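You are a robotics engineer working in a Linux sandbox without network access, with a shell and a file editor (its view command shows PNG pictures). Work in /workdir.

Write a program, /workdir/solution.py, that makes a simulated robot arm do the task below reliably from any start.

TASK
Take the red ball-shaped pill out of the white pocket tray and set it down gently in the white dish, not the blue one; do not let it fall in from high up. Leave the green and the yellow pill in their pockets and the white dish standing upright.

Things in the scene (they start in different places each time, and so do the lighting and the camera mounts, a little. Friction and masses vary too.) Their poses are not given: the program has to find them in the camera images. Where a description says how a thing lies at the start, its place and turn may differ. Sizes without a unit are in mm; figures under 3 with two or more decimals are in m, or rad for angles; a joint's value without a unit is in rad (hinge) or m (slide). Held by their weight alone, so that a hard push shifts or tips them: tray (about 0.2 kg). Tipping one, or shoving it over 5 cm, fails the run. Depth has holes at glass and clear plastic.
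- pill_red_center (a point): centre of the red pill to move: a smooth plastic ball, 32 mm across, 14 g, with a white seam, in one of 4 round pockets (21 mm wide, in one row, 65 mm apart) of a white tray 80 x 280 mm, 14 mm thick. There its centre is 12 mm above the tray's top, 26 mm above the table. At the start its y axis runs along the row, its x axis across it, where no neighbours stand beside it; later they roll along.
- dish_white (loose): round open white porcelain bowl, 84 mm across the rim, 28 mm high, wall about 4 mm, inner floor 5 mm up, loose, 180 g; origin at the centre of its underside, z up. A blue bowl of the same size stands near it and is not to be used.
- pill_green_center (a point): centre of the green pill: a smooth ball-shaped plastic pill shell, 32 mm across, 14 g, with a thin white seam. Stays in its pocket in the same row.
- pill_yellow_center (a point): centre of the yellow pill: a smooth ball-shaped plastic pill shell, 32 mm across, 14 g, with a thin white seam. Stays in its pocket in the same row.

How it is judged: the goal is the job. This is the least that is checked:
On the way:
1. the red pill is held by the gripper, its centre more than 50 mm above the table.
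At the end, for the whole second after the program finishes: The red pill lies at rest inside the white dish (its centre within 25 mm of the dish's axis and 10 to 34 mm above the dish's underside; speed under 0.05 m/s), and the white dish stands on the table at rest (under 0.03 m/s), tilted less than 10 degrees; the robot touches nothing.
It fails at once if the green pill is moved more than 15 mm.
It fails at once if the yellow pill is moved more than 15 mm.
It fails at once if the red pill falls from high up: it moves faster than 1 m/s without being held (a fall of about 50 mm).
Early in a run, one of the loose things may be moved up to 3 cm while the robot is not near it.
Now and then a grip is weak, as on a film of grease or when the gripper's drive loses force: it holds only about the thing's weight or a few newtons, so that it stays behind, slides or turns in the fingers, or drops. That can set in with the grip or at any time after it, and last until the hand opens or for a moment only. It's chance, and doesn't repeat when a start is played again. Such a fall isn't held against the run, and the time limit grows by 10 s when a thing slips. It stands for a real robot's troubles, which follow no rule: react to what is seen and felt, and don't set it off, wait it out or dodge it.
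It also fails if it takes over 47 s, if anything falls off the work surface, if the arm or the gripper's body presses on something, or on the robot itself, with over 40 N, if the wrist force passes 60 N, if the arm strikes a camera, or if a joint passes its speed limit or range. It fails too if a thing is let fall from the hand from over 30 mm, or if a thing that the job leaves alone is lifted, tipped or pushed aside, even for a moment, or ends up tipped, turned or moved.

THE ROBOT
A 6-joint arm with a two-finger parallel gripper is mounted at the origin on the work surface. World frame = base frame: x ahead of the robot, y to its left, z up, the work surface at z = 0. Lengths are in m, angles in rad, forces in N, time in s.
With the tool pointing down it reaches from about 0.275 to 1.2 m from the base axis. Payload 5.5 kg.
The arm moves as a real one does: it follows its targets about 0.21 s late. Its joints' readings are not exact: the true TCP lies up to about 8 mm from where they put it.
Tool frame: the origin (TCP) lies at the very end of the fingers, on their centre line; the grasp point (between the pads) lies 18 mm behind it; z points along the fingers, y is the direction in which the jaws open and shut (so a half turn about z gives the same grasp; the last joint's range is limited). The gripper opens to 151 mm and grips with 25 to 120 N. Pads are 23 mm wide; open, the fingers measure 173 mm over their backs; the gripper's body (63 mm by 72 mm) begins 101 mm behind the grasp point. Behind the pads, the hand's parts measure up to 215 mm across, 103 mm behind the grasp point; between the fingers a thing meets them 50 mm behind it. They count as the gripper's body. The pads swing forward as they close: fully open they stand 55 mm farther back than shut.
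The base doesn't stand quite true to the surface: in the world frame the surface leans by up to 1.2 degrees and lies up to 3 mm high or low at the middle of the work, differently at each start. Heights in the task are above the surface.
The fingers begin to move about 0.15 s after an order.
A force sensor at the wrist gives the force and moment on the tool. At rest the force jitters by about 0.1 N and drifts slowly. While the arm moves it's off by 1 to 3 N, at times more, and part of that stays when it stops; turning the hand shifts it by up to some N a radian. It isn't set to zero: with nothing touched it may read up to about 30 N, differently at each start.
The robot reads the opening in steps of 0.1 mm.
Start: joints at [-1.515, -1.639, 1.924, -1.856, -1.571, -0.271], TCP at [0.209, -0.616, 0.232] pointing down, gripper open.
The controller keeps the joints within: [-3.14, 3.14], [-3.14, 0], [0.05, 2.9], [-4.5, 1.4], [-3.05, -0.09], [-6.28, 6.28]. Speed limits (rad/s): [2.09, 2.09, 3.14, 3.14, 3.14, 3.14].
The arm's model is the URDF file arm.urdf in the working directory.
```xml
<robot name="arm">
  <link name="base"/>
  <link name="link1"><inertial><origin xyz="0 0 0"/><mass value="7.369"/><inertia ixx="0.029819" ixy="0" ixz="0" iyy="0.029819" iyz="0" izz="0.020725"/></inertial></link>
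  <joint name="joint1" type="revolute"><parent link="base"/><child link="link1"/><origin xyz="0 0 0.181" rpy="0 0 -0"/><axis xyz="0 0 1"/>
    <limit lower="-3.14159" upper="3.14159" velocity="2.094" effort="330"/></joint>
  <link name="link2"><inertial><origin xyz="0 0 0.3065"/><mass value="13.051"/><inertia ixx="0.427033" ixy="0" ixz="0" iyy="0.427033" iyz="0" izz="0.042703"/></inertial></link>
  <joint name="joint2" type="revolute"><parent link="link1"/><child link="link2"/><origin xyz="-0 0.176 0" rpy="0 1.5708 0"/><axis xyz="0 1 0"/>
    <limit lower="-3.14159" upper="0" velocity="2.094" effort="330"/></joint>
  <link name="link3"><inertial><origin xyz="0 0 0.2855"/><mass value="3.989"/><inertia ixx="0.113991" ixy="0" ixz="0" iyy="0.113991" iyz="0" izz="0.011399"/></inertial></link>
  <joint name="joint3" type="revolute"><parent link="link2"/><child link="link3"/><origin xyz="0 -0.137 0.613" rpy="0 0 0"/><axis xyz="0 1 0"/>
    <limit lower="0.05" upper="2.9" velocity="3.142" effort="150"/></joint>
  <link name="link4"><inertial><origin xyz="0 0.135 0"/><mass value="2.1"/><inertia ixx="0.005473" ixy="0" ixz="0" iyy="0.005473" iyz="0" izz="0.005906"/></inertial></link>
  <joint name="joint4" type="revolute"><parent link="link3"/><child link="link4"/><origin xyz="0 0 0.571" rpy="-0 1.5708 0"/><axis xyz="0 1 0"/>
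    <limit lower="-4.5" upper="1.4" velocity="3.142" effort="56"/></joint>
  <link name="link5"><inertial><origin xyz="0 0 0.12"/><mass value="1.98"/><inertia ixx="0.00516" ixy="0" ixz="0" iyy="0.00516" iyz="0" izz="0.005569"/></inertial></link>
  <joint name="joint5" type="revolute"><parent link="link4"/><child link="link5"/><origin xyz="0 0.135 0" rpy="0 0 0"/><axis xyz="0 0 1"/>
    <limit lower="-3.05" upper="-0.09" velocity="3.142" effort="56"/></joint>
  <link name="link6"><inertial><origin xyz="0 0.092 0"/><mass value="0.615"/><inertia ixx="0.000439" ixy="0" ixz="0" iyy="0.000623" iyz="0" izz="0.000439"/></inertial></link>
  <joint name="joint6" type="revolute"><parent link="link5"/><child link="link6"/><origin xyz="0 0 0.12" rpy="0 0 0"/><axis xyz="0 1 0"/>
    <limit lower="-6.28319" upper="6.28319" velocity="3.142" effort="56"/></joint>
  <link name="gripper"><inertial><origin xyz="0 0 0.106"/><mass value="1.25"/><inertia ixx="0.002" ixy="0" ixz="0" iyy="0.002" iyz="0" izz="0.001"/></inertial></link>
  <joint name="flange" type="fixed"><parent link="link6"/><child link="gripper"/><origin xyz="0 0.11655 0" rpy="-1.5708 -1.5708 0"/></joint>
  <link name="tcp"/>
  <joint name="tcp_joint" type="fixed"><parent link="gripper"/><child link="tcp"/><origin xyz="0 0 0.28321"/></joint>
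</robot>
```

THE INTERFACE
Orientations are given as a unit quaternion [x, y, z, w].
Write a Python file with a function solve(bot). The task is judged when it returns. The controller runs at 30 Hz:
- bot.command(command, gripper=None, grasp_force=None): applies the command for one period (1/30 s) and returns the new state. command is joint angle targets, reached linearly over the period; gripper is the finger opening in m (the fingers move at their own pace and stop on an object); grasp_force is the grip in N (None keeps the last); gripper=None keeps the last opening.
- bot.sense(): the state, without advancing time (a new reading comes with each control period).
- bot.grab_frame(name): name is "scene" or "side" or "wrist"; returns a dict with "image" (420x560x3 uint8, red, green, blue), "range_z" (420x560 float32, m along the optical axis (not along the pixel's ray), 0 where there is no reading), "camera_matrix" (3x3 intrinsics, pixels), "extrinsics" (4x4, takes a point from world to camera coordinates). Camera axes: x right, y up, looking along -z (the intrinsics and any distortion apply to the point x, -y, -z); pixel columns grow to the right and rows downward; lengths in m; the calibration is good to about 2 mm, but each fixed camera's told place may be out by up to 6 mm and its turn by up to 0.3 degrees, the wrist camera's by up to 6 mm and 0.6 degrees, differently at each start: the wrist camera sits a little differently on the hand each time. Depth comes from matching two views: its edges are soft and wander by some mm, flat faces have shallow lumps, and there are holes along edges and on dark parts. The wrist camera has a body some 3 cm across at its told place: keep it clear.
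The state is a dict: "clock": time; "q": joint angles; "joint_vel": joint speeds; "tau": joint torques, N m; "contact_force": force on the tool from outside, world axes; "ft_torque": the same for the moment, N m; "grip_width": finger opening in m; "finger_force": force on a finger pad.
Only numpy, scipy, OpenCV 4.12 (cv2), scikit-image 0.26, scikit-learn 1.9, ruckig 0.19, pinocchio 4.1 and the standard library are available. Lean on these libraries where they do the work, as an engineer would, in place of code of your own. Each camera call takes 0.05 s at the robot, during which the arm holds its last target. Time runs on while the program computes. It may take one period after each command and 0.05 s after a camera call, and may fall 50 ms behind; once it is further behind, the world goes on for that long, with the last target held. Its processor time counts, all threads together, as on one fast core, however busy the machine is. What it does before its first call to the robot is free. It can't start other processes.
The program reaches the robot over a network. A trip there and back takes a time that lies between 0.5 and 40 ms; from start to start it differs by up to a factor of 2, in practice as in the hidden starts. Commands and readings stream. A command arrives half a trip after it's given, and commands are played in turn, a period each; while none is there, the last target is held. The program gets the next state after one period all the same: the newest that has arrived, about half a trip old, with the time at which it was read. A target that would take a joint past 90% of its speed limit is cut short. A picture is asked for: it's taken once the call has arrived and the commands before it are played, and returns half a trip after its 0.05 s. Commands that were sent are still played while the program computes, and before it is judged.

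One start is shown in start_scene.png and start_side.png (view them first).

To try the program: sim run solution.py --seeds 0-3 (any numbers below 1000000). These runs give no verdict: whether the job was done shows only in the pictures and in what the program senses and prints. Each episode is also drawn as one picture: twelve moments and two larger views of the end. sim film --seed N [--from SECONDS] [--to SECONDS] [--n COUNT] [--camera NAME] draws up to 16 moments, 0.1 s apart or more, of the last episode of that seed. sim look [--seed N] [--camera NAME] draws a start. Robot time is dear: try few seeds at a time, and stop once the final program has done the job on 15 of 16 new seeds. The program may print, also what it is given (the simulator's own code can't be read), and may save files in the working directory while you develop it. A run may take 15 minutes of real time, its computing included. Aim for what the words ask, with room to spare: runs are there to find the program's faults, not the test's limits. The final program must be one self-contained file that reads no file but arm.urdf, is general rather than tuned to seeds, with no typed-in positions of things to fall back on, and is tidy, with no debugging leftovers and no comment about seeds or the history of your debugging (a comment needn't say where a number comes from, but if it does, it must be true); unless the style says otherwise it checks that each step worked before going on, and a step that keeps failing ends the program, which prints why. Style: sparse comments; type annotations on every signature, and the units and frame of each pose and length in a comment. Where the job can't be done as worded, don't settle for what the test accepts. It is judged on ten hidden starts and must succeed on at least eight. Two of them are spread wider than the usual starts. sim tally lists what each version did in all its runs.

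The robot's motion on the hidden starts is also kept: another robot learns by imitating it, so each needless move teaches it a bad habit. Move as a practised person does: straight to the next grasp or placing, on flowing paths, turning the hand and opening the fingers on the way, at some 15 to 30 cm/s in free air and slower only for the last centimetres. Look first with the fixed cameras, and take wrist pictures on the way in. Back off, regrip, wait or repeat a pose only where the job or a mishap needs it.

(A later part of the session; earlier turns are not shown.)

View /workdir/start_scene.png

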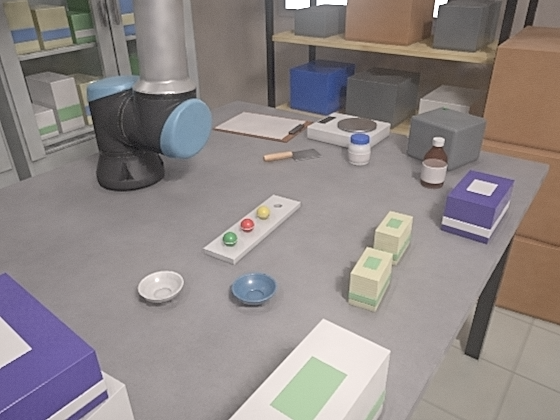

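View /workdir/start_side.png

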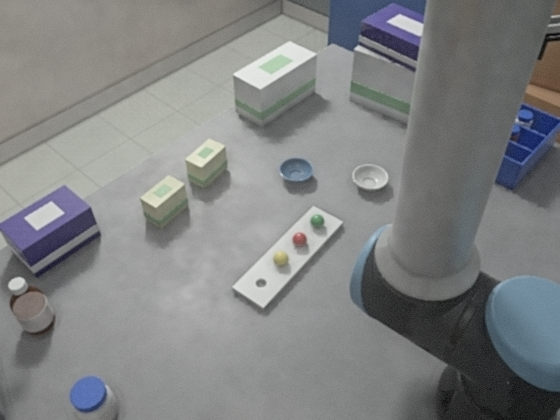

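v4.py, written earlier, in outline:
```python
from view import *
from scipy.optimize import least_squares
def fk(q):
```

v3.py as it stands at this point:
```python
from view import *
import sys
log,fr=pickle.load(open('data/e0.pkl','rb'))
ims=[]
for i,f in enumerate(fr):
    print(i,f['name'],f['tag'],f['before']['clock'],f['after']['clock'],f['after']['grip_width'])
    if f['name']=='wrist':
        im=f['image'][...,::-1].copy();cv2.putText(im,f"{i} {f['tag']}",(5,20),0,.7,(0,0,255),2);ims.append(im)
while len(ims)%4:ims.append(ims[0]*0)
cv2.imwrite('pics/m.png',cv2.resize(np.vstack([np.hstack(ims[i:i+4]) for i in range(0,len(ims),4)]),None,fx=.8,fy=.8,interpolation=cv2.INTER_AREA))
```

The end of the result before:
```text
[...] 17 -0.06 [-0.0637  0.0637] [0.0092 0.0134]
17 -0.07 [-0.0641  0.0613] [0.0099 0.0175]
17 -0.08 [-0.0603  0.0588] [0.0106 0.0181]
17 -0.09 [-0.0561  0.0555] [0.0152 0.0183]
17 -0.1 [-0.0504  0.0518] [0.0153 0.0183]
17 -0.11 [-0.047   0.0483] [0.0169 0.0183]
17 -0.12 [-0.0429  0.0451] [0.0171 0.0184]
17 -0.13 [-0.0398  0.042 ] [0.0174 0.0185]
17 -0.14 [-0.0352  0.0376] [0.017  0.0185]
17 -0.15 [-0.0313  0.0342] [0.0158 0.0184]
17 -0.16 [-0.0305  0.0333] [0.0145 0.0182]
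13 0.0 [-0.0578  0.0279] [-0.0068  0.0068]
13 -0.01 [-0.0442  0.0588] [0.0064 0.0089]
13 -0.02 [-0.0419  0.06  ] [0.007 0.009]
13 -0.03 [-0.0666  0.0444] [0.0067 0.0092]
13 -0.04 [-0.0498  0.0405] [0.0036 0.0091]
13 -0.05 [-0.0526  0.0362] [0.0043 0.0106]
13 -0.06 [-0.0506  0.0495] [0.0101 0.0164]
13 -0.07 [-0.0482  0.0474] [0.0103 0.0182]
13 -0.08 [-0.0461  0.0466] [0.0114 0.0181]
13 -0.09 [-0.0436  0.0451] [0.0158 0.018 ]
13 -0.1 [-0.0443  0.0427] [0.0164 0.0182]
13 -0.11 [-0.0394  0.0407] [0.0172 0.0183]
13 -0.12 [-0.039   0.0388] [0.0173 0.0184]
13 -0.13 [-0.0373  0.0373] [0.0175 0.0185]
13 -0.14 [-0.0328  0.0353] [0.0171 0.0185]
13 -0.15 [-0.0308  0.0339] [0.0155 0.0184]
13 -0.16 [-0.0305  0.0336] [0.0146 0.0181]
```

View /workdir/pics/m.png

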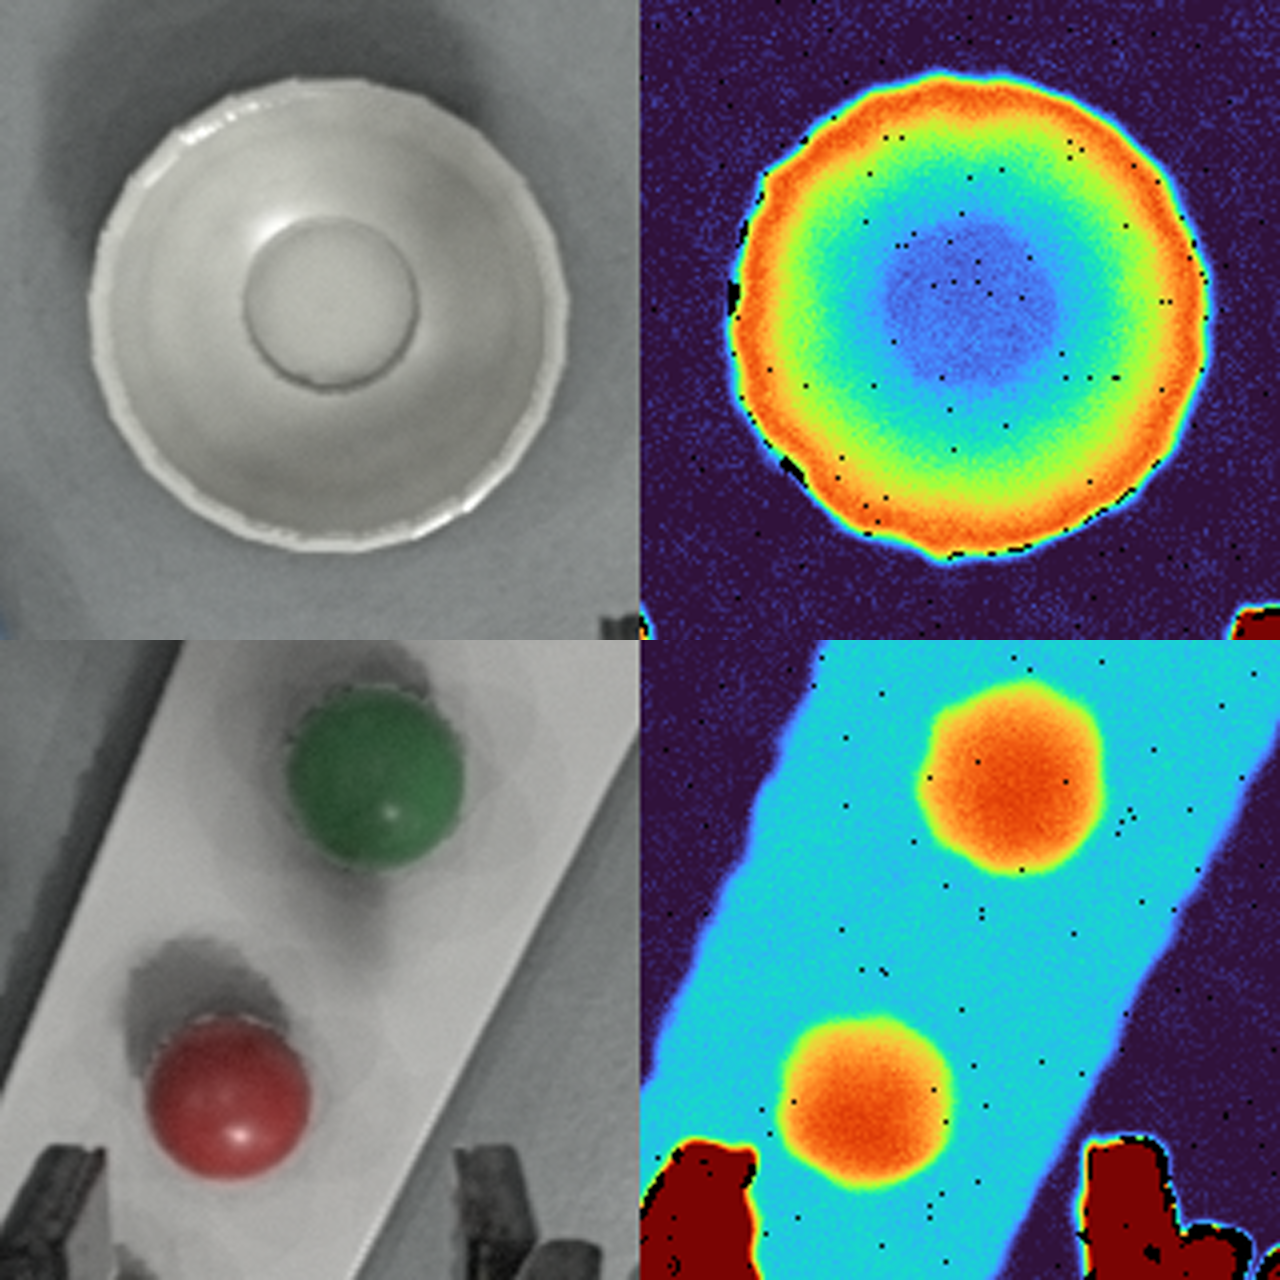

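```bash
cd /workdir; cat > v6.py <<'E'
from v4 import *
from scipy.ndimage import map_coordinates, gaussian_filter
from scipy.spatial.transform import Rotation as Ro
CH=np.linalg.inv(HC)
def proj(K,X,c):
    p=X@CH[:3,:3].T+CH[:3,3];p=Ro.from_rotvec(c[3:6]).apply(p)+c[:3]
    return np.c_[K[0,2]+K[0,0]*p[:,0]/-p[:,2],K[1,2]-K[1,1]*p[:,1]/-p[:,2]]
def edges(w,s,th):
    # (points, points nudged outward)
    A=[];B=[];L=[]
    for sg in(1,-1):
        for t in np.linspace(.0045,.0085,4):A.append([.0115,sg*(w/2+t),-s]);B.append([1,0,0]);L.append(0)
        if w>.07 or sg<0:
          for x in np.linspace(-.009,.009,8):A.append([x,sg*w/2,-s]);B.append([0,-sg,0]);L.append(1)
        if w>.02 and sg>0 and w<.07:
          for x in np.linspace(-.009,.009,8):A.append([x,sg*w/2,-s]);B.append([0,-sg,0]);L.append(1)
        for z in np.linspace(.004,.022,8):A.append([.0115,sg*(w/2+th),-s-z]);B.append([0,sg,0]);L.append(2)
        if w>.14:
          for z in np.linspace(.002,.012,5):A.append([-.0115,sg*(w/2),-s-z]);B.append([0,-sg,0]);L.append(3)
    A=np.array(A);L=np.array(L);D=np.array([[0,1,0],[1,0,0],[0,0,1],[0,0,1.]])[L]
    k=~((w<.02)&(L==1))
    return A[k],np.array(B,float)[k],D[k],L[k]
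ids=[2,16,15,3,12,19,14];W=[fr[i]['after']['grip_width'] for i in ids]
def measure(f,A,B,D,c,R):
    K=f['camera_matrix'];u=proj(K,A,c);d=proj(K,A+1e-3*D,c)-u;n=np.c_[-d[:,1],d[:,0]];n/=np.linalg.norm(n,axis=1)[:,None]
    n*=np.sign(((proj(K,A+1e-3*B,c)-u)*n).sum(1))[:,None]
    g=gaussian_filter(f['image'].mean(-1),.6);t=np.arange(-R,R+.01,.1)
    S=u[:,None]+t[None,:,None]*n[:,None];I=map_coordinates(g,[S[...,1],S[...,0]],order=3);G=np.gradient(I,axis=1)
    return u+t[G.argmax(1)][:,None]*n,n
if __name__=='__main__':
  x=np.r_[np.zeros(6),.011,.055,.022,.011,.005,.003,.0015]
  x[:3]=[.0,0.001,0]
  for R in(7,5,3,2,2):
    M=[measure(fr[i],*edges(w,s,x[6])[:3],x,R) for i,w,s in zip(ids,W,[*x[7:],0])]
    def res(x):return np.concatenate([((proj(fr[i]['camera_matrix'],edges(w,s,x[6])[0],x)-u)*n).sum(1) for i,w,s,(u,n) in zip(ids,W,[*x[7:],0],M)]+[x[3:6]/.005*.3])
    r=least_squares(res,x,loss='soft_l1',f_scale=.3,x_scale=1e-3);x=r.x;print(x*1e3,np.median(abs(r.fun)))
  print(W, np.sqrt(np.diag(np.linalg.inv(r.jac.T@r.jac)))*.3e3)
  for i,w,s,(u,n) in zip(ids,W,[*x[7:],0],M):
    A,B,D,L=edges(w,s,x[6]);e=((proj(fr[i]['camera_matrix'],A,x)-u)*n).sum(1)
    print(i,[round(float(np.median(e[(L==l)&(A[:,1]*sg>0)])),2) for sg in(1,-1) for l in set(L)])
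  z=[]
  for i,w,s,(u,n) in list(zip(ids,W,[*x[7:],0],M))[:6]:
    im=cv2.resize(fr[i]['image'][195:315,40:480,::-1],None,fx=4,fy=4,interpolation=cv2.INTER_CUBIC)
    for p in proj(fr[i]['camera_matrix'],edges(w,s,x[6])[0],x):cv2.circle(im,tuple(((p-[40,195]+.5)*4).astype(int)),1,(0,255,0),-1)
    z.append(im[120:] if i==2 else im[:250])
  cv2.imwrite('pics/m.png',np.vstack(z))
E
python v6.py
```

View /workdir/pics/m.png

```text
[ 2.045   1.6507 -4.9742 -7.1073  6.1847 -1.7735  9.3832 62.7606 30.9569 20.5533 14.9532 12.8537 11.8234] 0.6444495975792601
[ 1.5837 -2.8267 -4.1056  9.9324  4.4201  4.1804  9.728  62.2387 30.3301 19.7326 13.9779 12.2614 10.5833] 0.2545675211287547
[ 1.1284 -1.7751 -6.1632  8.794   2.3055  4.8422  9.6795 64.6233 32.5394 22.0163 16.1728 14.4422 12.8007] 0.23653085027447046
[ 1.4156 -0.9671 -8.0869  8.1978  3.7479  4.7444  9.6978 66.5889 34.5736 23.8454 18.0064 16.3664 14.6199] 0.26538569843252474
[ 1.3001 -0.969  -8.1422  8.4947  3.2012  4.779   9.6788 66.7062 34.7186 24.0183 18.1552 16.4843 14.796 ] 0.2691049812111965
[0.15079199999999998, 0.11000399999999999, 0.08003099999999999, 0.056032, 0.043981, 0.032033, 0.0] [0.4891 0.6599 1.3751 1.7373 2.2112 0.6829 0.046  1.4562 1.4391 1.4384 1.4342 1.4393 1.4329]
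2 [-0.15, -0.12, 0.23, 1.09, -0.59, 0.48, 0.2, 1.18]
16 [-0.1, -0.43, 0.09, 0.15, 0.68, 0.45]
15 [-0.16, -0.38, -0.06, -0.06, 0.28, 1.3]
3 [0.16, 0.23, -0.07, -0.14, -0.05, 0.04]
12 [0.23, 1.48, -0.37, -0.27, -0.09, -0.16]
19 [0.1, 0.18, -0.38, -0.2, 0.1, -0.21]
14 [-1.05, -0.57, 0.9, -0.68]
```

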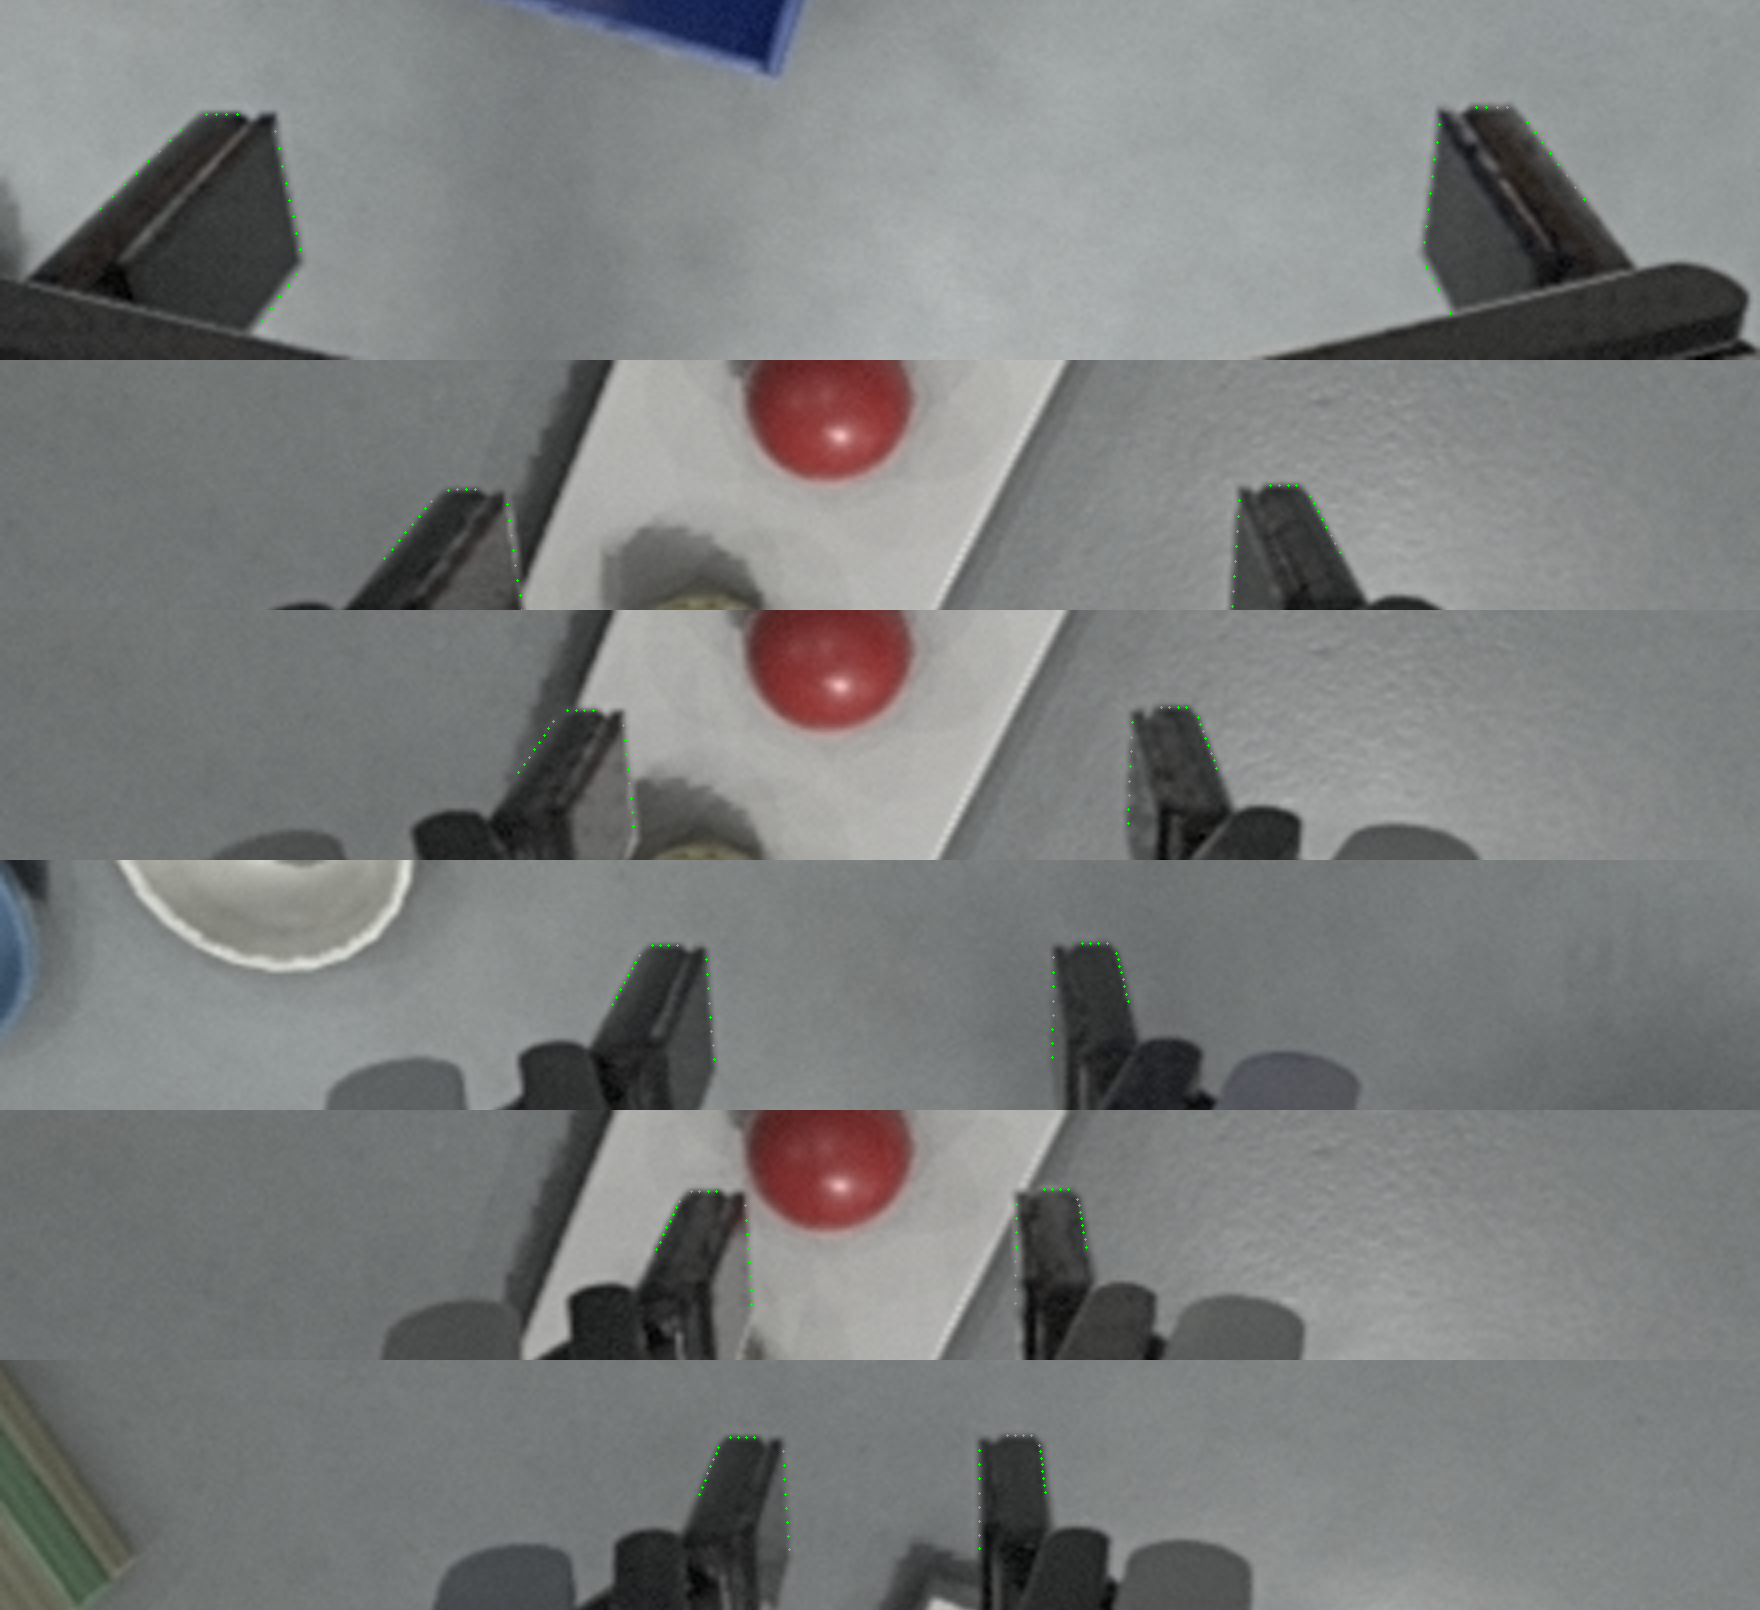

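```bash
cd /workdir; cat > solution.py <<'E'
"""Move the red pill from its pocket in the tray to the white dish.

Units are m, rad, s and N. Points are in the world (base) frame unless a comment says otherwise.
A height is measured from the table. A hand pose is (x, y, z, yaw): the TCP in the world frame,
with the tool pointing down and yaw the heading of its x axis.
"""
from collections.abc import Callable
from dataclasses import dataclass
from typing import Any

import cv2
import numpy as np
import pinocchio as pin
import ruckig
from scipy.ndimage import map_coordinates
from scipy.optimize import least_squares
from scipy.spatial.transform import Rotation

Array = np.ndarray

PERIOD = 1 / 30  # s
PICTURE_PAUSE = 0.07  # s that the arm holds its target for a picture
REACH = (0.28, 1.15)  # m from the base axis

PILL_RADIUS = 0.016  # m
DISH_FLOOR = 0.005  # m, height
# Section of a dish, m: distance from its axis, and height of the surface there
DISH_RADII = (0.0, 0.014, 0.019, 0.025, 0.031, 0.034, 0.038, 0.041, 0.045)
DISH_HEIGHTS = (0.005, 0.005, 0.009, 0.012, 0.0167, 0.0205, 0.027, 0.026, 0.0)

PAD_HALF_WIDTH = 0.0115  # m along tool x
TIP_THICKNESS = 0.0097  # m along tool y
FINGER_LINK = 0.080  # m, radius of the arc that a pad swings on
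OPENINGS = (0.054, 0.045, 0.039)  # m, for a grasp: the widest that has room is used
RELEASE_OPENING = 0.038  # m
GRIP_FORCE = 30.0  # N
GRIP_DEPTH = 0.005  # m, fingertips below the pill's centre: little, so that they fit in the dish
RELEASE_GAP = 0.0015  # m under the pill when the fingers open
TIP_HEIGHT_IN_DISH = 0.018  # m, least height at which the fingertips clear the dish's wall

SPEED, FINAL_SPEED = 0.28, 0.07  # m/s
ACCELERATION, JERK = 0.7, 6.0  # m/s^2, m/s^3
TURN_RADIUS = 0.2  # m of travel that a turn of 1 rad counts as
FINAL_DESCENT = 0.038  # m, the slow and straight end of a reach
CONTACT_FORCE = 7.0  # N
ATTEMPTS = 5


class Mishap(Exception):
    """A step went wrong in a way that another attempt may mend."""


class Failure(Exception):
    """The job can't be carried on."""


def swing(opening: float) -> float:
    """How far the fingertips stand behind the TCP (m) at an opening (m)."""
    return FINGER_LINK - float(np.sqrt(FINGER_LINK**2 - (opening / 2 + 0.0005) ** 2))


def transform(pose: Array, points: Array) -> Array:
    """Apply a 4x4 pose to points (m)."""
    return points @ pose[:3, :3].T + pose[:3, 3]


def project(intrinsics: Array, points: Array) -> Array:
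    """Pixels (column, row) of points in the camera frame (m)."""
    rays = points * (1, -1, -1)
    return (rays @ intrinsics.T)[:, :2] / rays[:, 2:]


class View:
    """A picture with its points in the world frame and the table's plane fitted to them."""

    def __init__(self, frame: dict[str, Array], correction: Array) -> None:
        self.image = frame["image"]
        self.depth = frame["range_z"]  # m along the optical axis
        self.intrinsics = frame["camera_matrix"]
        self.pose = np.linalg.inv(frame["extrinsics"]) @ correction  # camera to world, m
        rows, cols = np.nonzero(self.depth[::2, ::2] > 0)
        self.pixels = (2 * rows, 2 * cols)
        self.points = self.unproject(*self.pixels)  # m
        self.plane = self.fit_table()  # z = plane . (x, y, 1), m
        self.heights = self.height(self.points)  # m

    def rays(self, rows: Array, cols: Array) -> Array:
        """World directions of pixels, scaled to 1 m along the optical axis."""
        to_world = self.pose[:3, :3] @ np.diag((1, -1, -1)) @ np.linalg.inv(self.intrinsics)
        return np.column_stack((cols, rows, np.ones(len(rows)))) @ to_world.T

    def unproject(self, rows: Array, cols: Array) -> Array:
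        return self.pose[:3, 3] + self.rays(rows, cols) * self.depth[rows, cols, None]

    def fit_table(self) -> Array:
        points = self.points[::11]
        points = points[(np.abs(points[:, 2]) < 0.035) & (np.hypot(*points[:, :2].T) < 1.0)]
        if len(points) < 100:
            raise Failure("a camera does not see the table")
        basis = np.column_stack((points[:, :2], np.ones(len(points))))
        plane = np.array((0.0, 0.0, np.median(points[:, 2])))
        for _ in range(6):
            error = np.abs(basis @ plane - points[:, 2])
            level = error < 2.5 * np.median(error)
            plane = np.linalg.lstsq(basis[level], points[level, 2], rcond=None)[0]
        return plane

    def height(self, points: Array) -> Array:
        """Heights of points above the table, m."""
        return points[..., 2] - points[..., :2] @ self.plane[:2] - self.plane[2]

    def obstacles(self, lowest: float, tcp: Array) -> Array:
        """(x, y, height) in m of what stands over `lowest`, less the robot and smeared edges."""
        kernel = np.ones((3, 3), np.uint8)
        step = cv2.morphologyEx(self.depth, cv2.MORPH_GRADIENT, kernel)
        solid = (step < 0.018 * self.depth + 0.002)[self.pixels]
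        keep = solid & (self.heights > lowest) & (self.heights < 0.3)
        points, heights = self.points[keep], self.heights[keep]
        base = np.hypot(*points[:, :2].T) < REACH[0]
        hand = (np.hypot(*(points[:, :2] - tcp[:2]).T) < 0.13) & (points[:, 2] > tcp[2] - 0.015)
        return np.column_stack((points[:, :2], heights))[~base & ~hand]


def fingertip_outline(side: int, opening: float) -> tuple[Array, Array, Array]:
    """Points on one fingertip's outline as the wrist camera sees it (tool frame, m), with the
    edge's direction and the outward direction at each."""
    half, thick = PAD_HALF_WIDTH, TIP_THICKNESS
    edges = (
        ((half, 0.0045, 0), (half, 0.0085, 0), (1, 0, 0)),
        ((-0.009, 0, 0), (0.009, 0, 0), (0, -1, 0)),
        ((half, thick, -0.004), (half, thick, -0.022), (0, 1, 0)),
        ((-half, 0, -0.002), (-half, 0, -0.010), (0, -1, 0)),
    )
    count, mirror = 8, np.array((1, side, 1))
    points = np.vstack([np.linspace(a, b, count) for a, b, _ in edges])
    along = np.repeat([np.subtract(b, a) for a, b, _ in edges], count, axis=0)
    outward = np.repeat([direction for _, _, direction in edges], count, axis=0)
    return (points + (0, opening / 2, -swing(opening))) * mirror, along * mirror, outward * mirror


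def calibrate_wrist(frame: dict[str, Array], tool: Array, opening: float) -> Array:
    """The wrist camera's true pose in its told frame (4x4, m), from the open fingertips' outline.

    `tool` is the tool's pose in the world frame (4x4, m) when the picture was taken.
    """
    intrinsics, to_camera = frame["camera_matrix"], frame["extrinsics"] @ tool
    grey = cv2.GaussianBlur(frame["image"].mean(axis=2, dtype=np.float32), (0, 0), 0.7)
    slope = np.dstack(np.gradient(np.log(grey + 10))[::-1])
    shifts = np.mgrid[-24:25, -24:25].reshape(2, -1).T  # pixels
    steps = np.linspace(-2.5, 2.5, 51)  # pixels
    model, seen, normals = [], [], []
    for side in (1, -1):
        points, along, outward = fingertip_outline(side, opening)
        pixels, ahead, outside = (
            project(intrinsics, transform(to_camera, points + 1e-3 * offset))
            for offset in (0, along, outward)
        )
        normal = (ahead - pixels)[:, ::-1] * (-1, 1)
        normal *= np.sum((outside - pixels) * normal, axis=1, keepdims=True)
        normal /= np.linalg.norm(normal, axis=1, keepdims=True)
        trials = np.rint(pixels).astype(int) + shifts[:, None]
        contrast = np.sum(slope[trials[..., 1], trials[..., 0]] * normal, axis=2)
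        pixels = pixels + shifts[np.clip(contrast, -0.1, 0.1).sum(axis=1).argmax()]
        lines = pixels[:, None] + steps[:, None] * normal[:, None]
        profiles = map_coordinates(grey, (lines[..., 1], lines[..., 0]))
        model.append(transform(to_camera, points))
        seen.append(pixels + steps[np.gradient(profiles, axis=1).argmax(axis=1), None] * normal)
        normals.append(normal)
    model, seen, normals = np.vstack(model), np.vstack(seen), np.vstack(normals)

    def residuals(error: Array) -> Array:
        moved = Rotation.from_rotvec(error[3:]).apply(model) + error[:3]
        misfit = np.sum((project(intrinsics, moved) - seen) * normals, axis=1)
        return np.concatenate((misfit, error[3:] * (400, 400, 50)))

    fit = least_squares(residuals, np.zeros(6), loss="soft_l1", f_scale=0.4, x_scale=1e-3)
    if np.median(np.abs(fit.fun)) > 1.0 or np.linalg.norm(fit.x[:3]) > 0.016:
        raise Failure("the wrist camera does not show the fingertips where they should be")
    turn = Rotation.from_rotvec(fit.x[3:]).as_matrix()
    return pin.SE3(turn, fit.x[:3]).inverse().homogeneous


def fit_pill(view: View, outline: Array, surface: Array, guess: Array) -> tuple[Array, float]:
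    """Centre (m) of the ball with this outline (pixels) and these surface points (m), and the
    share of the outline that agrees with it."""
    eye = view.pose[:3, 3]
    rays = view.rays(outline[:, 1], outline[:, 0])
    rays /= np.linalg.norm(rays, axis=1, keepdims=True)
    pixel = np.linalg.norm(guess - eye) / view.intrinsics[0, 0]  # m

    def residuals(centre: Array) -> Array:
        rim = np.linalg.norm(np.cross(rays, centre - eye), axis=1) + pixel
        return np.concatenate((rim, np.linalg.norm(surface - centre, axis=1))) - PILL_RADIUS

    fit = least_squares(residuals, guess, loss="cauchy", f_scale=pixel, max_nfev=20)
    return fit.x, float(np.mean(np.abs(fit.fun[: len(rays)]) < 2 * pixel))


def find_pill(view: View, near: Array | None = None, within: float = 0.08) -> Array | None:
    """Centre of the red pill (m): no farther than `within` (m) from `near`, or else anywhere low
    on the table."""
    red, green, blue = cv2.split(view.image.astype(np.float32))
    mask = (red > 1.6 * green) & (red > 1.5 * blue) & (green - blue < 0.1 * red) & (red > 35)
    joined = cv2.morphologyEx(mask.astype(np.uint8), cv2.MORPH_CLOSE, np.ones((5, 5), np.uint8))
    best, best_score = None, 0.2
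    for contour in cv2.findContours(joined, cv2.RETR_EXTERNAL, cv2.CHAIN_APPROX_NONE)[0]:
        left, top, width, tall = cv2.boundingRect(contour)
        box = np.s_[top : top + tall, left : left + width]
        inset = cv2.distanceTransform(np.pad(joined[box], 1), cv2.DIST_L2, 3)[1:-1, 1:-1]
        rows, cols = np.nonzero((inset > 0.4 * inset.max()) & (view.depth[box] > 0))
        if len(rows) < 10:
            continue
        surface = view.unproject(rows + top, cols + left)[:: 1 + len(rows) // 80]
        front = np.median(surface, axis=0)
        sight = front - view.pose[:3, 3]
        distance = np.linalg.norm(sight)
        guess = front + sight / distance * 0.85 * PILL_RADIUS
        disc = np.pi * (view.intrinsics[0, 0] * PILL_RADIUS / distance) ** 2
        fill = joined[box].sum() / disc
        if near is None:
            placed = -0.005 < view.height(guess) < 0.05
        else:
            placed = np.linalg.norm(guess - near) < within
        if not placed or not 0.25 < fill < 1.6:
            continue
        centre, agreement = fit_pill(view, contour[:, 0], surface, guess)
        score = agreement * min(fill, 1.0)
        if score > best_score:
            best, best_score = centre, score
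    return best


def find_dish(view: View, near: Array | None = None) -> tuple[Array, float] | None:
    """Centre of the white dish's underside (m), and how badly the depth there fits a dish (m)."""
    cell, span = 0.004, 13  # m, cells from the template's middle to its edge
    middle, half = (np.zeros(2), REACH[1]) if near is None else (near[:2], 0.13)  # m
    corner, size = middle - half, int(2 * half / cell)
    keep = (np.abs(view.points[:, :2] - middle) < half - cell).all(axis=1)
    keep &= (view.heights > -0.015) & (view.heights < 0.04)
    points, heights = view.points[keep, :2], view.heights[keep]
    colours = view.image[view.pixels][keep].astype(float)
    index = np.ravel_multi_index(((points - corner) / cell).astype(int).T, (size, size))

    def gather(values: Array, kernel: Array) -> Array:
        grid = np.bincount(index, values, size * size).reshape(size, size)
        return cv2.filter2D(grid, -1, kernel, borderType=cv2.BORDER_CONSTANT)

    radii = cell * np.hypot(*np.mgrid[-span : span + 1, -span : span + 1])
    disc = (radii <= span * cell).astype(float)
    inside = (radii <= 0.036).astype(float)
    shape = cv2.GaussianBlur(np.interp(radii, DISH_RADII, DISH_HEIGHTS), (0, 0), 1.0) * disc
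    ones = np.ones(len(points))
    squares = gather(heights**2, disc) - 2 * gather(heights, shape) + gather(ones, shape**2)
    misfit = np.sqrt(np.abs(squares) / np.maximum(gather(ones, disc), 1))
    count = gather(ones, inside)
    white = gather(np.ptp(colours, axis=1) < 0.22 * colours.max(axis=1), inside) > 0.6 * count
    distance = np.linalg.norm(corner + cell * (np.dstack(np.mgrid[:size, :size]) + 0.5)
                              - view.pose[:2, 3], axis=2)
    drop = view.pose[2, 3]
    expected = np.pi * (0.036 * view.intrinsics[0, 0] / 2) ** 2 * drop / np.hypot(distance, drop) ** 3
    misfit[~white | (count < np.maximum(0.4 * expected, 30))] = np.inf
    best = np.unravel_index(misfit.argmin(), misfit.shape)
    if misfit[best] > 0.0065:
        return None
    centre = corner + cell * (np.array(best) + 0.5)
    bowl = np.linalg.norm(points - centre, axis=1) < 0.036

    def residuals(axis: Array) -> Array:
        radius = np.linalg.norm(points[bowl] - axis, axis=1)
        return np.interp(radius, DISH_RADII[:-2], DISH_HEIGHTS[:-2]) - heights[bowl]

    centre = least_squares(residuals, centre, loss="soft_l1", f_scale=0.001, max_nfev=12).x
    return np.append(centre, view.plane @ (*centre, 1)), float(misfit[best])
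E
cat > t1.py <<'E'
import pickle,glob,time,numpy as np,cv2
import solution as S
from v4 import fk,fr
np.set_printoptions(precision=4,suppress=True,linewidth=170)
starts=[pickle.load(open(f,'rb')) for f in sorted(glob.glob('data/p*'))]+[dict(s=fr[2]['after'],scene=fr[0],side=fr[1],wrist=fr[2])]
for d in starts:
    T=fk(d['s']['q']);t=time.process_time();C=S.calibrate_wrist(d['wrist'],T,d['s']['grip_width']);t=time.process_time()-t
    v=S.View(d['wrist'],C);Q=S.transform(np.linalg.inv(T),v.points)
    side=(abs(abs(Q[:,1])-.080)<.003)&(Q[:,2]<-.06)&(Q[:,2]>-.08)&(Q[:,0]>0)
    pad=(abs(abs(Q[:,1])-.075)<.006)&(Q[:,2]<-.062)&(Q[:,2]>-.085)&(abs(Q[:,0])<.005)
    link=(abs(abs(Q[:,1])-.05)<.02)&(Q[:,2]<-.12)&(Q[:,0]>.012)&(Q[:,0]<.03)
    print('cal',C[:3,3]*1e3,S.Rotation.from_matrix(C[:3,:3]).as_rotvec()*1e3,f'{t:.3f}','side',np.median(Q[side,0]).round(4),'pad',[np.median(Q[pad&(Q[:,1]*s>0),1]).round(4) for s in(1,-1)],'link',[np.median(Q[link&(Q[:,1]*s>0),0]).round(4) for s in(1,-1)])
    for n in('scene','side'):
        t=time.process_time();v=S.View(d[n],np.eye(4));t1=time.process_time();p=S.find_pill(v);t2=time.process_time();di=S.find_dish(v);t3=time.process_time()
        print('   ',n,p,v.height(p).round(4) if p is not None else None,di,np.array([t1-t,t2-t1,t3-t2]))
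for i,f in enumerate(fr):
    if f['name']!='wrist' or i<3:continue
    t=time.process_time();v=S.View(f,C);t1=time.process_time();p=S.find_pill(v);t2=time.process_time();di=S.find_dish(v,np.array([.51,-.32,0]));t3=time.process_time()
    print(i,p,v.height(p).round(4) if p is not None else None,di,np.array([t1-t,t2-t1,t3-t2]))
E
OMP_NUM_THREADS=1 OPENBLAS_NUM_THREADS=1 python t1.py
```

```text
cal [-0.9124  4.0812  0.3232] [-0.3103  0.0785  7.1212] 0.059 side 0.0116 pad [np.float64(0.0748), np.float64(-0.0756)] link [np.float64(0.0207), np.float64(0.0205)]
    scene [0.609  0.0951 0.0241] 0.0233 None [0.0045 0.0139 0.1649]
    side [0.6192 0.0935 0.0258] 0.0241 (array([ 0.6399, -0.1302, -0.0017]), 0.005705272979293552) [0.0056 0.0106 0.1495]
cal [ 0.6293  0.4415 -4.257 ] [-0.254  -0.0132 -1.6093] 0.054 side 0.0117 pad [np.float64(0.0751), np.float64(-0.0751)] link [np.float64(0.0204), np.float64(0.0206)]
    scene [0.5824 0.1507 0.0198] 0.02 None [0.0049 0.0131 0.1341]
    side [0.5837 0.1515 0.0257] 0.0259 (array([ 0.5522, -0.2279, -0.0003]), 0.006255749201421342) [0.0055 0.009  0.1413]
cal [ 4.8996  2.5247 -1.8036] [-0.2491 -0.0083 -4.3805] 0.060 side 0.0115 pad [np.float64(0.0753), np.float64(-0.0758)] link [np.float64(0.0202), np.float64(0.0204)]
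    scene [0.6333 0.0922 0.022 ] 0.0255 None [0.0052 0.0075 0.133 ]
    side [0.6371 0.0852 0.0186] 0.0268 (array([ 0.5273, -0.259 , -0.0051]), 0.0062218808306321975) [0.0058 0.0126 0.1412]
cal [-0.571   3.6446 -3.0187] [-0.3511 -0.131  -4.1202] 0.057 side 0.011 pad [np.float64(0.0758), np.float64(-0.0758)] link [np.float64(0.0199), np.float64(0.0201)]
    scene [0.4904 0.0819 0.0301] 0.0222 (array([0.5435, 0.2009, 0.0093]), 0.005983998665746144) [0.005  0.0089 0.1374]
    side [0.4899 0.0765 0.0197] 0.0229 None [0.0053 0.0147 0.1322]
cal [-0.5711  3.6446 -3.0186] [-0.3511 -0.131  -4.1202] 0.057 side 0.011 pad [np.float64(0.0758), np.float64(-0.0758)] link [np.float64(0.0199), np.float64(0.0201)]
    scene [0.4904 0.0819 0.0301] 0.0222 (array([0.5435, 0.2009, 0.0093]), 0.005983998665746144) [0.005  0.008  0.1373]
    side [0.4899 0.0765 0.0197] 0.0229 None [0.0054 0.0157 0.1313]
3 None None (array([ 0.4933, -0.2916,  0.0018]), 0.006327591009425474) [0.0069 0.0145 0.0182]
4 None None (array([ 0.494 , -0.2908,  0.0019]), 0.004792907950961328) [0.0058 0.0031 0.015 ]
5 [0.5043 0.0739 0.031 ] 0.0259 None [0.0058 0.0086 0.008 ]
6 [0.5035 0.0746 0.0305] 0.0258 None [0.0057 0.0092 0.0077]
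7 [0.5037 0.0751 0.0302] 0.0256 None [0.0058 0.0105 0.0079]
10 [0.5035 0.0748 0.0303] 0.0259 None [0.0059 0.0088 0.0077]
11 [0.5029 0.0747 0.0302] 0.0257 None [0.0063 0.0107 0.0082]
12 [0.503  0.0747 0.0306] 0.0261 None [0.006  0.0122 0.0084]
13 [0.5032 0.0749 0.03  ] 0.0256 None [0.0062 0.0109 0.0081]
14 [0.5032 0.0766 0.0311] 0.0266 None [0.0063 0.0133 0.008 ]
15 [0.503  0.0748 0.0302] 0.0257 None [0.0061 0.0104 0.008 ]
16 [0.503  0.0748 0.0302] 0.0257 None [0.0062 0.0104 0.0078]
17 [0.502  0.0765 0.0307] 0.0262 None [0.0051 0.0147 0.0087]
18 [0.5026 0.0749 0.0302] 0.0257 None [0.0063 0.0144 0.0085]
19 None None None [0.0068 0.0039 0.0098]
20 None None (array([ 0.4962, -0.3082,  0.0001]), 0.0035948212430177025) [0.0063 0.002  0.0189]
21 None None (array([ 0.4969, -0.3084, -0.0001]), 0.005433634265720498) [0.0062 0.0023 0.0182]
22 None None None [0.0062 0.0022 0.0137]
24 None None (array([ 0.4959, -0.3081,  0.    ]), 0.0044581012313109035) [0.0061 0.0021 0.0239]
```

```bash
cd /workdir; python - <<'E'
s=open('solution.py').read()
i=s.index('def find_dish')
s=s[:i]+'''def bowl_height(radius: Array) -> Array:
    """Height of a dish's inside (m) at a distance from its axis (m)."""
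    return np.interp(radius, DISH_RADII, DISH_HEIGHTS)


def find_dish(view: View, near: Array | None = None) -> tuple[Array, float] | None:
    """Centre of the white dish's underside (m), and how well the depth there matches a bowl (0-1).

    With `near` (m), only the table around that point is searched.
    """
    cell = 0.005  # m
    keep = (view.heights > -0.015) & (view.heights < 0.06)
    if near is None:
        keep &= np.hypot(*view.points[:, :2].T) < REACH[1]
    else:
        keep &= np.hypot(*(view.points - near)[:, :2].T) < 0.11
    if keep.sum() < 100:
        return None
    points, heights = view.points[keep, :2], view.heights[keep]
    colours = view.image[view.pixels][keep]
    corner = points.min(axis=0)
    cells = ((points - corner) / cell).astype(int)
    shape = cells.max(axis=0) + 1
    index = np.ravel_multi_index(cells.T, shape)
    radii = cell * np.hypot(*np.mgrid[-8:9, -8:9])
    disc = (radii <= DISH_RADII[-1]).astype(float)
    bowl = bowl_height(radii) * disc

    def total(values: Array | None, kernel: Array) -> Array:
        grid = np.bincount(index, values, shape.prod()).reshape(shape).astype(float)
        return cv2.filter2D(grid, -1, kernel, borderType=cv2.BORDER_CONSTANT)

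    count = np.maximum(total(None, disc), 1)
    mean, bowl_mean = total(heights, disc) / count, total(None, bowl) / count
    variance = np.maximum(total(heights**2, disc) / count - mean**2, 1e-6)
    bowl_variance = np.maximum(total(None, bowl**2) / count - bowl_mean**2, 1e-6)
    covariance = total(heights, bowl) / count - mean * bowl_mean
    white = total(np.ptp(colours, axis=1) < 0.22 * colours.max(axis=1), disc) > 0.6 * count
    floor_seen = total(None, (radii < DISH_RADII[1]).astype(float)) > 0.03 * count
    plausible = white & floor_seen & (count > 50) & (np.abs(mean - bowl_mean) < 0.007)
    plausible &= np.abs(covariance / bowl_variance - 0.9) < 0.55
    match = np.where(plausible, covariance / np.sqrt(variance * bowl_variance), 0)
    best = np.unravel_index(match.argmax(), shape)
    global DBG;DBG=match
    if match[best] < 0.6:
        return None
    centre = corner + cell * (np.array(best) + 0.5)
    inside = np.linalg.norm(points - centre, axis=1) < DISH_RADII[-1] - 0.002

    def residuals(axis: Array) -> Array:
        return bowl_height(np.linalg.norm(points[inside] - axis, axis=1)) - heights[inside]

    centre = least_squares(residuals, centre, loss="soft_l1", f_scale=0.001, max_nfev=12).x
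    return np.append(centre, view.plane @ (*centre, 1)), float(match[best])
'''
s=s.replace("(0.0, 0.014, 0.019, 0.025, 0.031, 0.034, 0.038, 0.041, 0.045)","(0.0, 0.014, 0.019, 0.025, 0.031, 0.034, 0.038)").replace("0.0205, 0.027, 0.026, 0.0)","0.0205, 0.027)")
open('solution.py','w').write(s)
t=open('t1.py').read()
t=t.replace("di,np.array([t1-t,t2-t1,t3-t2]))","di,second(),np.array([t1-t,t2-t1,t3-t2]))").replace("for d in starts:","""def second():
    M=S.DBG.copy();b=np.unravel_index(M.argmax(),M.shape);x=M.max();M[max(b[0]-8,0):b[0]+9,max(b[1]-8,0):b[1]+9]=0;return np.array([x,M.max()])
for d in starts:""")
open('t1.py','w').write(t)
E
OMP_NUM_THREADS=1 OPENBLAS_NUM_THREADS=1 python t1.py | grep -v ^cal
```

```text
    scene [0.609  0.0951 0.0241] 0.0233 (array([0.5917, 0.5345, 0.009 ]), 0.6438738775006722) [0.6439 0.5866] [0.004  0.0088 0.0569]
    side [0.6192 0.0935 0.0258] 0.0241 None [0.581  0.5333] [0.0034 0.0072 0.0347]
    scene [0.5824 0.1507 0.0198] 0.02 None [0.5777 0.5712] [0.0036 0.0107 0.0523]
    side [0.5837 0.1515 0.0257] 0.0259 None [0.5463 0.5369] [0.004  0.0065 0.0342]
    scene [0.6333 0.0922 0.022 ] 0.0255 None [0.5832 0.5761] [0.0038 0.0069 0.0514]
    side [0.6371 0.0852 0.0186] 0.0268 None [0.5624 0.5467] [0.0035 0.0078 0.0336]
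    scene [0.4904 0.0819 0.0301] 0.0222 None [0.5611 0.5524] [0.0037 0.0076 0.0539]
    side [0.4899 0.0765 0.0197] 0.0229 None [0.5651 0.5648] [0.0035 0.01   0.0315]
    scene [0.4904 0.0819 0.0301] 0.0222 None [0.5611 0.5524] [0.0037 0.0073 0.0505]
    side [0.4899 0.0765 0.0197] 0.0229 None [0.5651 0.5648] [0.0034 0.0096 0.03  ]
3 None None (array([ 0.4933, -0.2916,  0.0018]), 0.7886514436884281) [0.7887 0.4423] [0.004  0.009  0.0093]
4 None None (array([ 0.494 , -0.2908,  0.0019]), 0.8973048314375547) [0.8973 0.5106] [0.0043 0.0046 0.0084]
5 [0.5043 0.0739 0.031 ] 0.0259 None [0.8973 0.5106] [0.0047 0.0084 0.001 ]
6 [0.5035 0.0746 0.0305] 0.0258 None [0.8973 0.5106] [0.0043 0.0096 0.0009]
7 [0.5037 0.0751 0.0302] 0.0256 None [0.8973 0.5106] [0.0043 0.0093 0.0009]
10 [0.5035 0.0748 0.0303] 0.0259 None [0.8973 0.5106] [0.0042 0.0072 0.0008]
11 [0.5029 0.0747 0.0302] 0.0257 None [0.8973 0.5106] [0.0041 0.0092 0.0009]
12 [0.503  0.0747 0.0306] 0.0261 None [0.8973 0.5106] [0.0047 0.009  0.0009]
13 [0.5032 0.0749 0.03  ] 0.0256 None [0.8973 0.5106] [0.004  0.0075 0.0009]
14 [0.5032 0.0766 0.0311] 0.0266 None [0.8973 0.5106] [0.0041 0.0094 0.0009]
15 [0.503  0.0748 0.0302] 0.0257 None [0.8973 0.5106] [0.0042 0.0099 0.0012]
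16 [0.503  0.0748 0.0302] 0.0257 None [0.8973 0.5106] [0.0042 0.0092 0.0009]
17 [0.502  0.0765 0.0307] 0.0262 None [0.8973 0.5106] [0.0041 0.0104 0.0009]
18 [0.5026 0.0749 0.0302] 0.0257 None [0.8973 0.5106] [0.0042 0.0111 0.0009]
19 None None None [0. 0.] [0.0046 0.0038 0.0044]
20 None None (array([ 0.4962, -0.3083,  0.0001]), 0.9504044478439581) [0.9504 0.    ] [0.004  0.0033 0.0108]
21 None None (array([ 0.4968, -0.3084, -0.0001]), 0.8491947278669264) [0.8492 0.645 ] [0.0043 0.0031 0.0109]
22 None None (array([ 0.5213, -0.2344,  0.0006]), 0.6183768234543129) [0.6184 0.5265] [0.0044 0.0043 0.0117]
24 None None (array([ 0.4958, -0.3081,  0.    ]), 0.9406926042659192) [0.9407 0.    ] [0.0047 0.0037 0.0134]
```

```bash
cd /workdir; cat > t2.py <<'E'
import pickle,glob,numpy as np,cv2
import solution as S
starts=[pickle.load(open(f,'rb')) for f in sorted(glob.glob('data/p*'))]
rows=[]
for d,c in zip(starts,[(.6399,-.1302),(.5522,-.2279),(.5273,-.259),(.49,-.305)]):
    row=[]
    for n in('scene','side'):
        f=d[n];v=S.View(f,np.eye(4));u=S.project(f['camera_matrix'],S.transform(f['extrinsics'],np.array([[*c,.015]])))[0].astype(int)
        r,cc=np.mgrid[u[1]-30:u[1]+30,u[0]-35:u[0]+35];P=v.unproject(r.ravel(),cc.ravel());h=v.height(P).reshape(r.shape)
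        hh=cv2.applyColorMap(np.clip((h+.005)/.04*255,0,255).astype(np.uint8),cv2.COLORMAP_TURBO);hh[f['range_z'][r,cc]==0]=0
        top=np.zeros((360,360,3),np.uint8)
        for p,col in zip(P,hh.reshape(-1,3)):cv2.circle(top,tuple(((p[:2]-c)*2000+180).astype(int)),2,col.tolist(),-1)
        row+=[cv2.resize(np.vstack([f['image'][r,cc][...,::-1],hh]),None,fx=3,fy=3,interpolation=0),top]
    rows.append(np.hstack(row))
cv2.imwrite('pics/m.png',np.vstack(rows))
E
python t2.py
```

View /workdir/pics/m.png

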